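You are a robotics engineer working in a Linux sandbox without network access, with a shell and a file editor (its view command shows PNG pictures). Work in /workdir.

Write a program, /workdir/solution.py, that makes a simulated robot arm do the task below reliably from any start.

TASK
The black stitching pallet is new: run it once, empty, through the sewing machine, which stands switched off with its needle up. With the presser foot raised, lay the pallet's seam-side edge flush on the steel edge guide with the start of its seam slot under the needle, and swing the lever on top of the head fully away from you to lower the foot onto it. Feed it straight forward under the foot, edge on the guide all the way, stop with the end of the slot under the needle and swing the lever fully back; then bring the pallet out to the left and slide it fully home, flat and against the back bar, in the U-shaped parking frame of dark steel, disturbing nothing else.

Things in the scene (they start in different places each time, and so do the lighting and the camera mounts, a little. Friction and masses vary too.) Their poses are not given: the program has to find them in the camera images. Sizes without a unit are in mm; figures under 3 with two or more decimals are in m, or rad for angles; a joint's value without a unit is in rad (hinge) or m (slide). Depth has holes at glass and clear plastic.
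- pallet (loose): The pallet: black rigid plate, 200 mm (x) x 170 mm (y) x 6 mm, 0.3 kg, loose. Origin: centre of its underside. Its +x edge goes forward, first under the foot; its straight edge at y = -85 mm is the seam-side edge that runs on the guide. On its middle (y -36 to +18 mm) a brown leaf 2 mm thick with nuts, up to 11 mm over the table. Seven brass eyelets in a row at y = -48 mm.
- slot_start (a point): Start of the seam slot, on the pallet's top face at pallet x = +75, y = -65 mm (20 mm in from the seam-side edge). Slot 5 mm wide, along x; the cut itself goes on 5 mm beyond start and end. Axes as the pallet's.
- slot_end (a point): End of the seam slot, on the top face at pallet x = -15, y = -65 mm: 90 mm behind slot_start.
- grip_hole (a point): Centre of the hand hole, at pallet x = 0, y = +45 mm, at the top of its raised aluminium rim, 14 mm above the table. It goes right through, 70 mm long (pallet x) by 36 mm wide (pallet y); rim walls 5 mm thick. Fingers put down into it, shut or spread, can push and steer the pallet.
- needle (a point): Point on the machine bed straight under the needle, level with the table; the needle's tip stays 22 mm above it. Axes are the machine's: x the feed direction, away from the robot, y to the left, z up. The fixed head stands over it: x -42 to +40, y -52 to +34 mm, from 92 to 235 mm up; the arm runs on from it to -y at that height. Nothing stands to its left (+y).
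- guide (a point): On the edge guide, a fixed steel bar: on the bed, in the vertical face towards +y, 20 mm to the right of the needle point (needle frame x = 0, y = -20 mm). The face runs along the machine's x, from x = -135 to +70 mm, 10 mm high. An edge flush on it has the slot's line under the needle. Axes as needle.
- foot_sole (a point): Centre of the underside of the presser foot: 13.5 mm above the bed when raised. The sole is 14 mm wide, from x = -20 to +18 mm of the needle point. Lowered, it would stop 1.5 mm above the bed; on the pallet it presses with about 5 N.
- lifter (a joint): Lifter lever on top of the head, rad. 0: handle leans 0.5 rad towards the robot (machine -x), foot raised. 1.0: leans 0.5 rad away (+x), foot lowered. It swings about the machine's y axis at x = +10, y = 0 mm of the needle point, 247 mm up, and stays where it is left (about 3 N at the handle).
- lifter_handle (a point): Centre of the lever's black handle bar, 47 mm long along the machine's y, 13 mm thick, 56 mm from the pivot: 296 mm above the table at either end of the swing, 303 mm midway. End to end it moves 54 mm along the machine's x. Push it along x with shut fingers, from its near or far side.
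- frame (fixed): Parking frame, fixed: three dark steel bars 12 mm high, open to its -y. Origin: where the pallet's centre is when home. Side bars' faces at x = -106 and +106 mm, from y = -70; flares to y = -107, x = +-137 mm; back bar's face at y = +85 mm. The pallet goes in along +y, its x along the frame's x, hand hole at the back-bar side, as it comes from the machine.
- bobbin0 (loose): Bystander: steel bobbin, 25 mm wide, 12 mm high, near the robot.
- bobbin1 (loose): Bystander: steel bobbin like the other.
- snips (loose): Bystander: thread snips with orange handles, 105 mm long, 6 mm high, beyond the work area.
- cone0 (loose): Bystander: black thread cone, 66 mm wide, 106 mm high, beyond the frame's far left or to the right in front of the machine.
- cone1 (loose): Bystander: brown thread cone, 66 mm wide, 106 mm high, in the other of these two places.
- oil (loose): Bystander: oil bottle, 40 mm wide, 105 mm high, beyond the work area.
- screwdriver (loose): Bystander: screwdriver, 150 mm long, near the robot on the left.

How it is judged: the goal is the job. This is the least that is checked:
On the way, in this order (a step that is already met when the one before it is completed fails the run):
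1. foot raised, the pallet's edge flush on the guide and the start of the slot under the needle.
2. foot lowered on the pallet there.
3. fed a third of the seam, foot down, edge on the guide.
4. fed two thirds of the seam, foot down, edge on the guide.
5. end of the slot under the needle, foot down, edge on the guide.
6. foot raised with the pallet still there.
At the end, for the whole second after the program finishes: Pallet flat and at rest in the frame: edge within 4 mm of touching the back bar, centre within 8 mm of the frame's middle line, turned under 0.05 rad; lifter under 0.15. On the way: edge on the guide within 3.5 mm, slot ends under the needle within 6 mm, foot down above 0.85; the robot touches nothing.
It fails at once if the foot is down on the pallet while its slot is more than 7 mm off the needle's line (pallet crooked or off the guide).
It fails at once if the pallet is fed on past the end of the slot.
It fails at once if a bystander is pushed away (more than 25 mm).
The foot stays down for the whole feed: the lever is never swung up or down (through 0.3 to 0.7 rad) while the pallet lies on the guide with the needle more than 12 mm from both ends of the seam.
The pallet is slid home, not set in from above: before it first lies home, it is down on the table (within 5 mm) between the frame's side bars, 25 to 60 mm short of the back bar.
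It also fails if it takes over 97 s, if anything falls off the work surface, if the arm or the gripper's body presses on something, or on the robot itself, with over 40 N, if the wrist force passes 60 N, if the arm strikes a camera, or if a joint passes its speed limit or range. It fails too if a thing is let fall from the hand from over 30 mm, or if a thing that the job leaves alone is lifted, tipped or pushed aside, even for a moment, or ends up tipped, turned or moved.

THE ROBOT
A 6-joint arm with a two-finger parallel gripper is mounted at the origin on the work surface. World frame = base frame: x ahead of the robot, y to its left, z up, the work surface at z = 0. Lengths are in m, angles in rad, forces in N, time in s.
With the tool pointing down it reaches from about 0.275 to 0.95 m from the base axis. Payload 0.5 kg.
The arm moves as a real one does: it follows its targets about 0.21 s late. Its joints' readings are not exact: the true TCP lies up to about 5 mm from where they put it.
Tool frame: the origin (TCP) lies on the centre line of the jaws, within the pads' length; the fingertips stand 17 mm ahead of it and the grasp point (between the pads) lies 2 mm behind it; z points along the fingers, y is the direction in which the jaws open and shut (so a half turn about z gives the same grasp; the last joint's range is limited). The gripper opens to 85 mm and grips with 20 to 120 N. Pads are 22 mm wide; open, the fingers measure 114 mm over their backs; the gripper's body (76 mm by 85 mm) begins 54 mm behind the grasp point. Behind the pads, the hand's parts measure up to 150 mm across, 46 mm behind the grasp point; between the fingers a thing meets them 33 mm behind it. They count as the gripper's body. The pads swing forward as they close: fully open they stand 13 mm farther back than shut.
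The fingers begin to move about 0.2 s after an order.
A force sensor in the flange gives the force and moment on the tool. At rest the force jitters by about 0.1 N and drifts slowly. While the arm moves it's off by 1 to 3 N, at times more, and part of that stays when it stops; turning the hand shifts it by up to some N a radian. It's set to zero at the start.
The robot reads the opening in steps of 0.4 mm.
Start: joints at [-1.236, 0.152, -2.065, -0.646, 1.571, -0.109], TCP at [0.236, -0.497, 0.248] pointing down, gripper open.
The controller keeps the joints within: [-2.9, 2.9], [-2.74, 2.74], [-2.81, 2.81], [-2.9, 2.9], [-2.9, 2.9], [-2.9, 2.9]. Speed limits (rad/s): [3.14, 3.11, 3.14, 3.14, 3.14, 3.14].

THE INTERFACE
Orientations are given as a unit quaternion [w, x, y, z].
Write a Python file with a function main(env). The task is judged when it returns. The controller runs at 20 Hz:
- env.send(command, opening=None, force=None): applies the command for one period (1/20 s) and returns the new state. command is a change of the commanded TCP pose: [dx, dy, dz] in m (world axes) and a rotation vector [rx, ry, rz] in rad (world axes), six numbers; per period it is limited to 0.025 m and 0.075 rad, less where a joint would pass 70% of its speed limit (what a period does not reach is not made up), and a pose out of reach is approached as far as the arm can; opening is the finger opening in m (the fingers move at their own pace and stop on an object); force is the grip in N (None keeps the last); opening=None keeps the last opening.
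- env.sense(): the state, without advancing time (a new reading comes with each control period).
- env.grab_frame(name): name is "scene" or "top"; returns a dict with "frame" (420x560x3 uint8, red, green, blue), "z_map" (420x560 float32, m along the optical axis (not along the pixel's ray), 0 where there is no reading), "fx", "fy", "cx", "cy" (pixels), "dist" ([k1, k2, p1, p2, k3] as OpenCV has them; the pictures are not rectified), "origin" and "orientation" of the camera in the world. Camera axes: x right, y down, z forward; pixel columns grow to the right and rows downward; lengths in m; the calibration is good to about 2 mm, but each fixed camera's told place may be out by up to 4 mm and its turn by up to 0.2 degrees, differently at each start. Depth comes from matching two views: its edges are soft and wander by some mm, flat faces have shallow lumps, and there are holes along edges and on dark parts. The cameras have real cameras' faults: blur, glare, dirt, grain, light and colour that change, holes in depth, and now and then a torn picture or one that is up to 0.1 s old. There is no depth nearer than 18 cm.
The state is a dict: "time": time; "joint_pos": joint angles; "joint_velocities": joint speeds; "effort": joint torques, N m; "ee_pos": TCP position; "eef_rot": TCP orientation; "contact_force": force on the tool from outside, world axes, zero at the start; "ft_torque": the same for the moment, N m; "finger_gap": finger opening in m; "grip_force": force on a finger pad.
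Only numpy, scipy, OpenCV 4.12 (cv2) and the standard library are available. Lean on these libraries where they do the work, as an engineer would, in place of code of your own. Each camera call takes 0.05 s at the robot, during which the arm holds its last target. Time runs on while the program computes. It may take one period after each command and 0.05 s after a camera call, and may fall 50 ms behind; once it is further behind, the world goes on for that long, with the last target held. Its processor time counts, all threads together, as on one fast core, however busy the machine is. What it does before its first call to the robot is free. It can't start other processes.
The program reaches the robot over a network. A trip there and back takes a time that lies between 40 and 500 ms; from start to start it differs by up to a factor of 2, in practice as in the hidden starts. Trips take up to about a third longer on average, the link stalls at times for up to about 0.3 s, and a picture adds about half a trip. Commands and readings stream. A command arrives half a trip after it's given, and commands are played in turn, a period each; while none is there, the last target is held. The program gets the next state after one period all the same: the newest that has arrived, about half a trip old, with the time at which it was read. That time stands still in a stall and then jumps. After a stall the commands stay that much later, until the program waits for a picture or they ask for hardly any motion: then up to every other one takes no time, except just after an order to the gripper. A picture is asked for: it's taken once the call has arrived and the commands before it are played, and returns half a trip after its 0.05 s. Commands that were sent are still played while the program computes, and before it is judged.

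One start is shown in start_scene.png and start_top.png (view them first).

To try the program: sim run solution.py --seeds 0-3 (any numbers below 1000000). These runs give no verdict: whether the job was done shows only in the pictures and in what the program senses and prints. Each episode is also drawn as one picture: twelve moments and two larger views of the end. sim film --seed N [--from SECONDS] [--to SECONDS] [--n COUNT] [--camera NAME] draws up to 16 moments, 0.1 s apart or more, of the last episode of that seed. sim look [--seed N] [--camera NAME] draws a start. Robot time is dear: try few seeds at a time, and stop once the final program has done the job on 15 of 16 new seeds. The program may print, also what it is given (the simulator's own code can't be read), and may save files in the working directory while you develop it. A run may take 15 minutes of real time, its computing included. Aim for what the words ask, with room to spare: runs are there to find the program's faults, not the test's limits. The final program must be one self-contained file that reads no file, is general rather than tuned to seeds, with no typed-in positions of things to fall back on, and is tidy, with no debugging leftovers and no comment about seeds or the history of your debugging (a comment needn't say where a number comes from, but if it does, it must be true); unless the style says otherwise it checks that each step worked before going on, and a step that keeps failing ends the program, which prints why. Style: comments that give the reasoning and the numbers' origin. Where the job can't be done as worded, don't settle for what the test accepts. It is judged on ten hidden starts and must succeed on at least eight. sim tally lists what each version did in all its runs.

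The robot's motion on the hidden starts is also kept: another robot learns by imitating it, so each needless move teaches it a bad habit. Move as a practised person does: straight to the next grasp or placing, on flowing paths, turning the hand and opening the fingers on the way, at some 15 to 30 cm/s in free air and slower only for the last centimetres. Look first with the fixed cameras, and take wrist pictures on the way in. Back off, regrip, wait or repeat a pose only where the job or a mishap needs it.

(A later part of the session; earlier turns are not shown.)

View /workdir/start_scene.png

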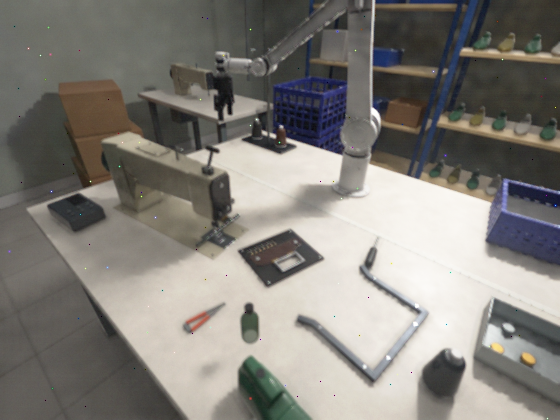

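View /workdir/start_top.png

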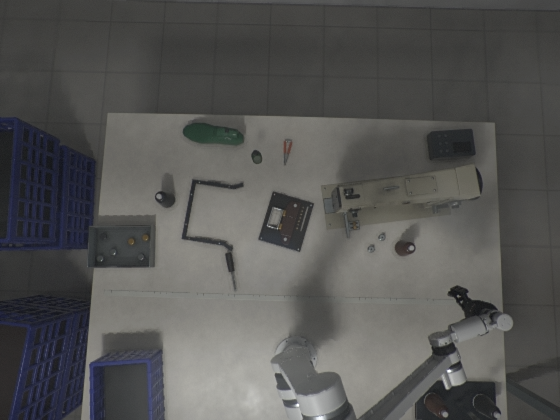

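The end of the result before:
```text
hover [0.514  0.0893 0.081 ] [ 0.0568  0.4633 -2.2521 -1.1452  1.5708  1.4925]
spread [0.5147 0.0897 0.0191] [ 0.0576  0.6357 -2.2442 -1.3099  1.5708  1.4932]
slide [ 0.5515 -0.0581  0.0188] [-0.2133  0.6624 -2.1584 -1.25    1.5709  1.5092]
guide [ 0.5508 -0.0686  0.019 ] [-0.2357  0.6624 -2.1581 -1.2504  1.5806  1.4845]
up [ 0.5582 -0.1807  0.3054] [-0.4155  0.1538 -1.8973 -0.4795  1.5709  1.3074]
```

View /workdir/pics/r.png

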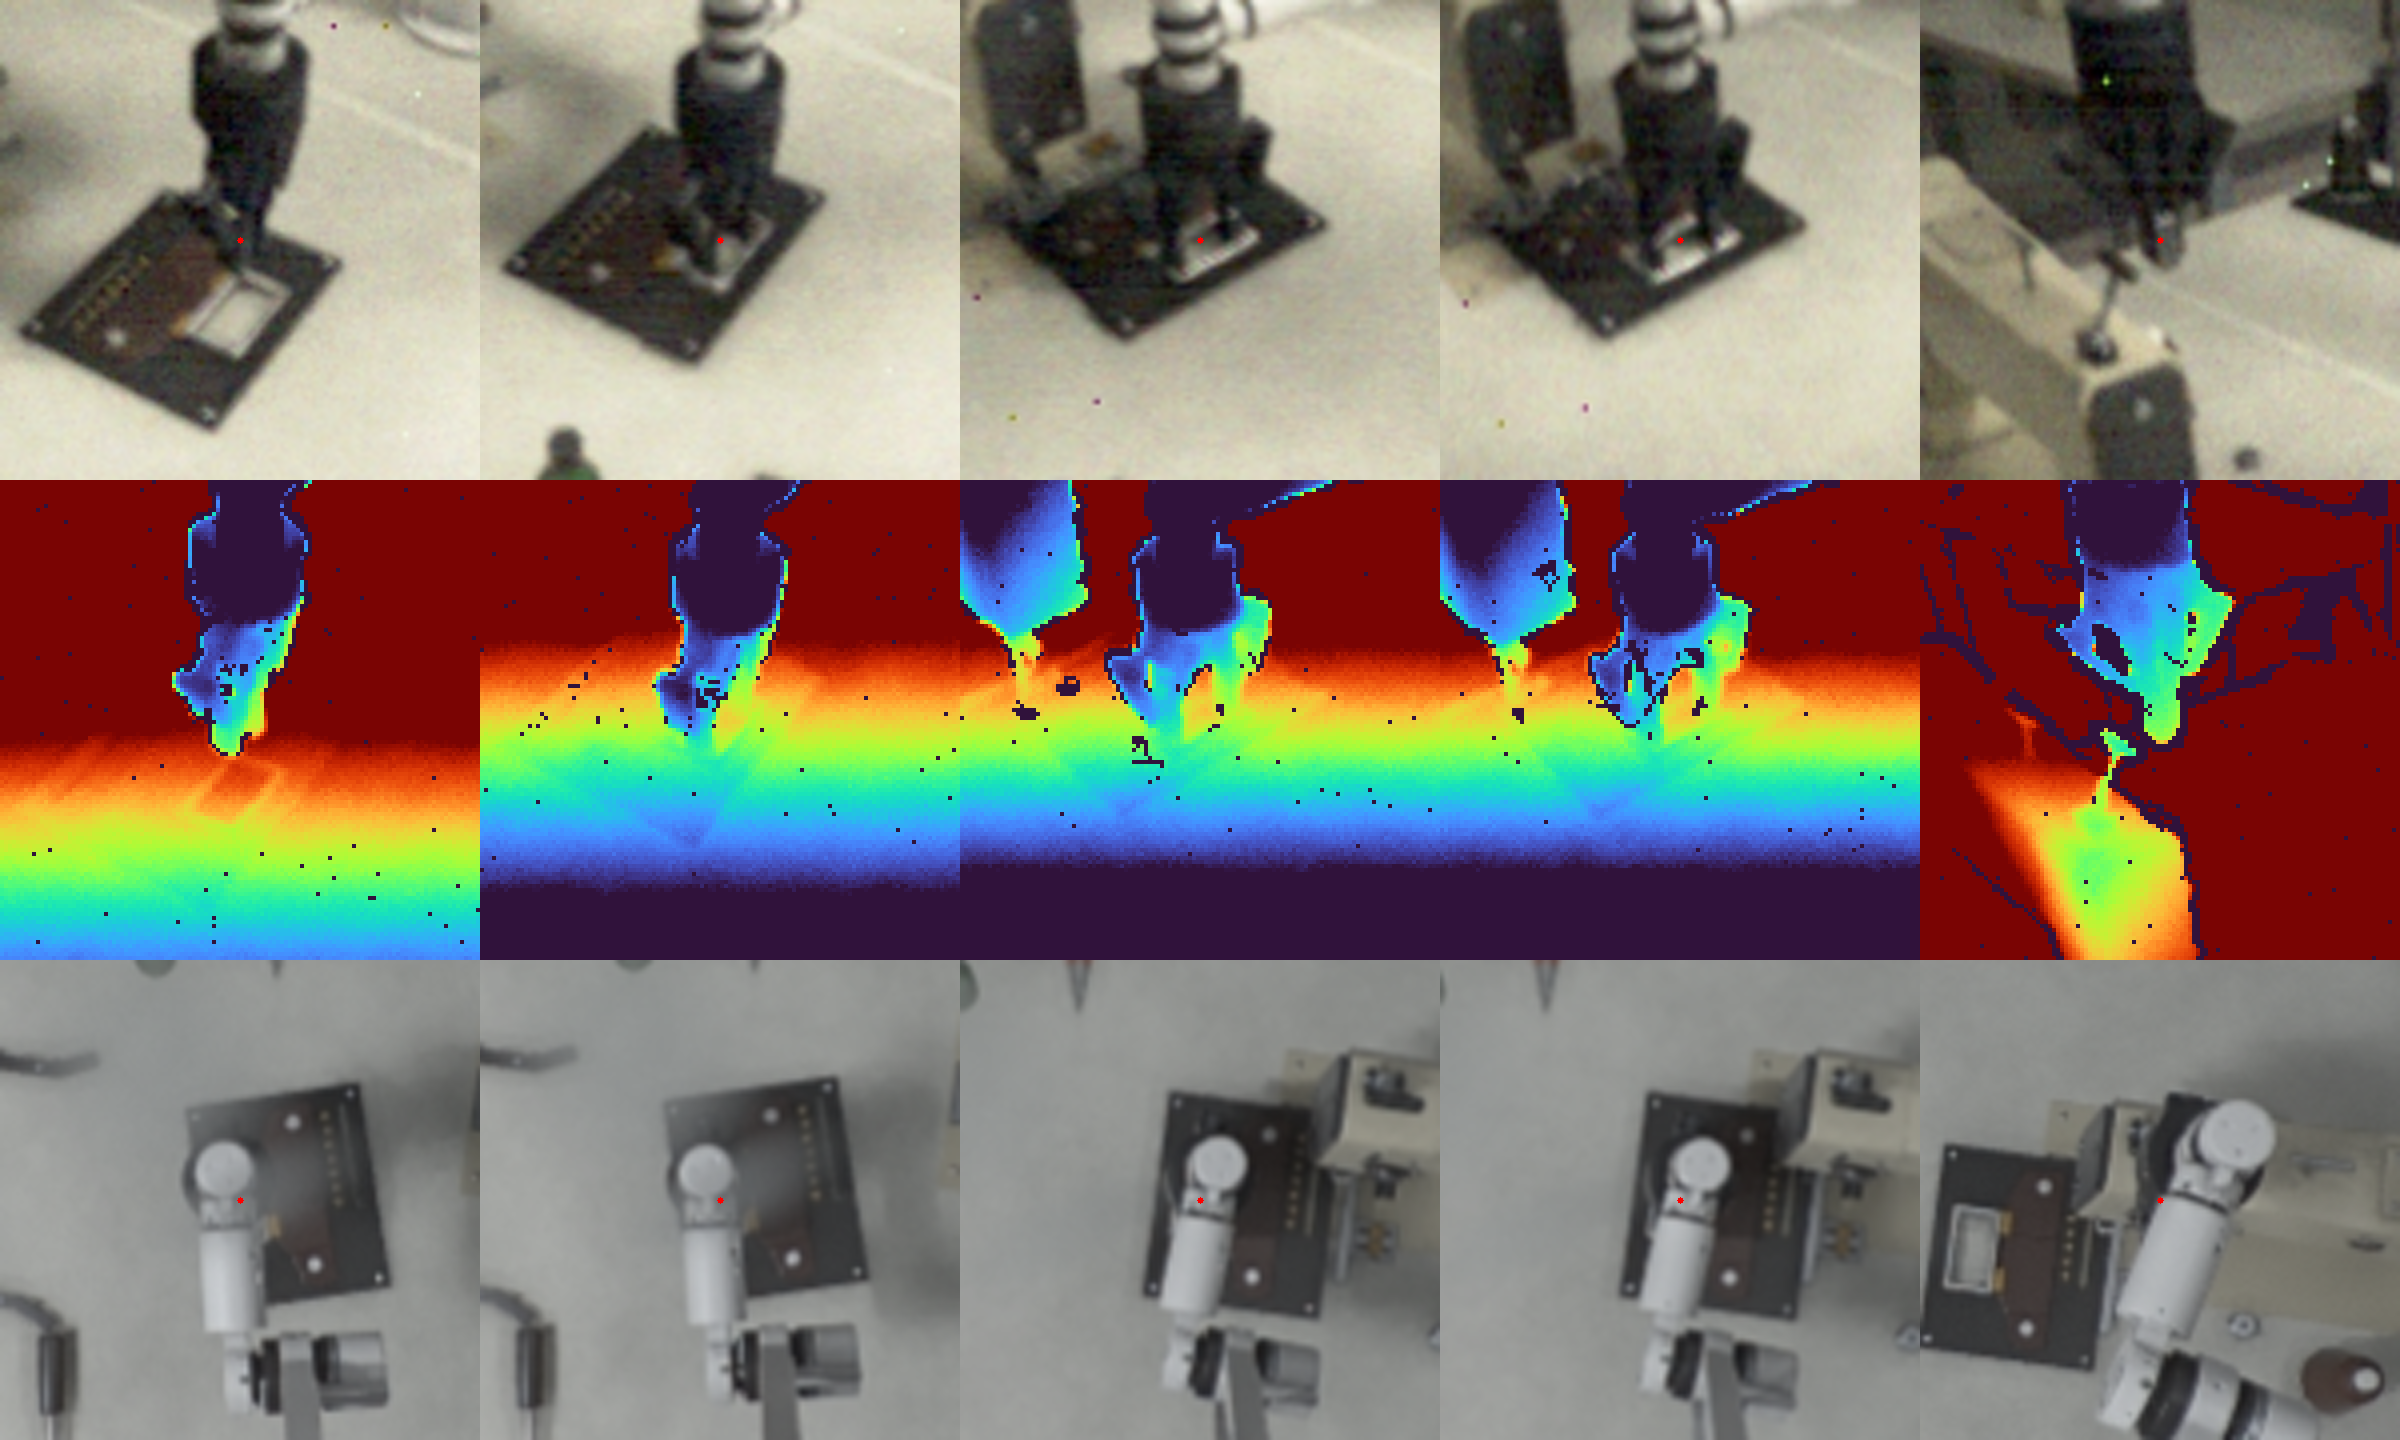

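```bash
cd /workdir; cat > edge.py <<'E'
from per import *
def edgefit(v,pose,z=.006,it=4):
    """dev cross-check: pallet outline in colour"""
    g=cv2.GaussianBlur(v.rgb.mean(2),(0,0),.6); pts=[];nr=[]
    for s in np.arange(-.08,.081,.005):
        for k in(-1,1):
            pts+=[(s*1.15,k*.085),(k*.1,s*.95)]; nr+=[(0,k),(k,0)]
    pts=np.array(pts);nr=np.array(nr,float);pose=np.array(pose); o=np.arange(-.009,.0091,.0005)
    for i in range(it):
        R=rot2(pose[2]); p=pts@R.T+pose[:2]; n=nr@R.T
        zz=np.where(((v.o[:2]-p)*n).sum(1)>0,0,z)
        S=p[:,None]+n[:,None]*o[None,:,None]; S=np.dstack([S,np.repeat(zz[:,None],len(o),1)])
        uv=v.proj(S).astype(np.float32); I=cv2.remap(g,uv[...,0],uv[...,1],cv2.INTER_CUBIC); H=cv2.remap(np.nan_to_num(v.P[...,2]).astype(np.float32),uv[...,0],uv[...,1],cv2.INTER_NEAREST)
        D=np.gradient(I,axis=1); c=I[:,-3:].mean(1)-I[:,:3].mean(1)
        ok=(c>.45*np.percentile(c,80))&(H.max(1)<.02)
        w=np.clip(D-.5*D.max(1,keepdims=True),0,None); d=(w*o).sum(1)/(w.sum(1)+1e-9)
        r=p-pose[:2]; A=np.c_[n,r[:,0]*n[:,1]-r[:,1]*n[:,0],np.ones(len(n))][ok]
        x=least_squares(lambda x:A@x-d[ok],np.zeros(4),loss='cauchy',f_scale=.0007).x; pose+=x[:3]
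    return pose
E
cat > v5.py <<'E'
from edge import *
import pickle,glob,time
np.set_printoptions(precision=1,suppress=True)
for p in sorted(glob.glob("data/g*")):
    fr=pickle.load(open(p,'rb')); S=[f for n,f in fr if n=="scene"]
    v=View(S); t=View([f for n,f in fr if n=="top"]); q=fit(v,PALLET,coarse(v,PALLET)[1])
    print(q*1000,'scene col',(edgefit(v,q)-q)*1000,'top col',(edgefit(t,q)-q)*1000,[(fit(View([f]),PALLET,q)-q)*1000 for f in S])
log,pics=pickle.load(open("data/exp.pkl","rb"))
m=np.array([.6074,-.1879,-.1522])
for tag,s,a,b in pics:
    v=View([a]); t=View([b])
    R=Rotation.from_quat(s["eef_rot"],scalar_first=True).as_matrix(); yaw=np.arctan2(R[1,0],R[0,0])+np.pi/2
    if tag!="up": q0=np.r_[s["ee_pos"][:2]-rot2(yaw)@[0,.045],yaw]
    t0=time.time();q=fit(v,PALLET,q0);t0=time.time()-t0
    f=lambda q:np.r_[(q[:2]-q0[:2])@rot2(q0[2]),q[2]-q0[2]]*1000
    print(tag,'depth',f(q),'scene col',f(edgefit(v,q)),'top col',f(edgefit(t,q)),'in machine',loc(np.array([[*q[:2],0]]),m)*1000,(q[2]-m[2])*1000,t0)
    Q=loc(v.P.reshape(-1,3),m); Q=Q[(abs(Q[:,2]-.298)<.012)&(abs(Q[:,1])<.03)&(abs(Q[:,0]-.01)<.05)]; print('   handle',len(Q),np.median(Q,0)*1000)
E
python3 v5.py; for s in 11 12 13 14 15 16; do sim look --seed $s --camera top; done
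```

```text
[ 483.9   33.9 -217. ] scene col [1.  0.9 0.4] top col [ 1.5 -0.5 -0.3] [array([0.2, 0.1, 0.9]), array([ 0.2, -0.2,  2.5]), array([-0.2, -0.1, -2.5]), array([-0.2,  0.1,  0.9])]
[483.4  20.9 -17. ] scene col [  0.2   1.  -12.4] top col [  2.2   0.9 -10. ] [array([0.3, 0.1, 5. ]), array([ -0.9,   0.1, -14.7]), array([-0.2, -0.4, -1. ]), array([-0.2,  0.1,  1.3])]
[495.2  31.4 -59.4] scene col [ 0.2  0.9 -0.2] top col [ 1.5 -0.   0.7] [array([ 0.4, -0.2, -3.8]), array([ 0.5, -0.2,  6.1]), array([-0.4, -0. ,  2.7]), array([-0. ,  0.4, -1.4])]
[520.6  45.8 139.4] scene col [0.4 0.8 3.6] top col [3.3 1.8 5.3] [array([-0. , -0.1, -2.5]), array([ 0.7, -0.2,  7.8]), array([0.2, 0.2, 1.8]), array([-0.1, -0.1, -0.6])]
hover depth [1.5 1.1 6.7] scene col [1.7 1.8 6. ] top col [ 3.5  1.3 10.2] in machine [[-120.4  218.1    0. ]] 293.8991337519911 0.1199488639831543
   handle 29 [-12.1   5.2 297.6]
spread depth [0.5 0.6 3.9] scene col [1.2 0.8 7.1] top col [4.2 1.5 6.5] in machine [[-120.6  218.     0. ]] 291.2814965647679 0.13120388984680176
   handle 30 [-12.2   5.9 296.6]
slide depth [ 0.   0.5 15.8] scene col [ 0.4 -2.2 18.5] top col [3.6 2.2 7.6] in machine [[-74.8  75.3   0. ]] 16.195391352353735 0.10723543167114258
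   handle 29 [-14.7   3.8 297.3]
guide depth [ 0.7  0.6 16.7] scene col [ 0.8 -2.1 17.5] top col [2.3 4.  0.3] in machine [[-73.1  64.9   0. ]] 19.50465541854657 0.10613584518432617
   handle 28 [-13.    5.9 297.2]
up depth [0.  0.8 9.8] scene col [0.4 1.9 3.3] top col [3.3 3.8 3.7] in machine [[-73.9  65.1   0. ]] 12.60529418838105 0.11128020286560059
   handle 38 [-13.6   7.2 299.5]
picture: /workdir/pics/look_1.png
picture: /workdir/pics/look_2.png
picture: /workdir/pics/look_3.png
picture: /workdir/pics/look_4.png
picture: /workdir/pics/look_5.png
picture: /workdir/pics/look_6.png
```

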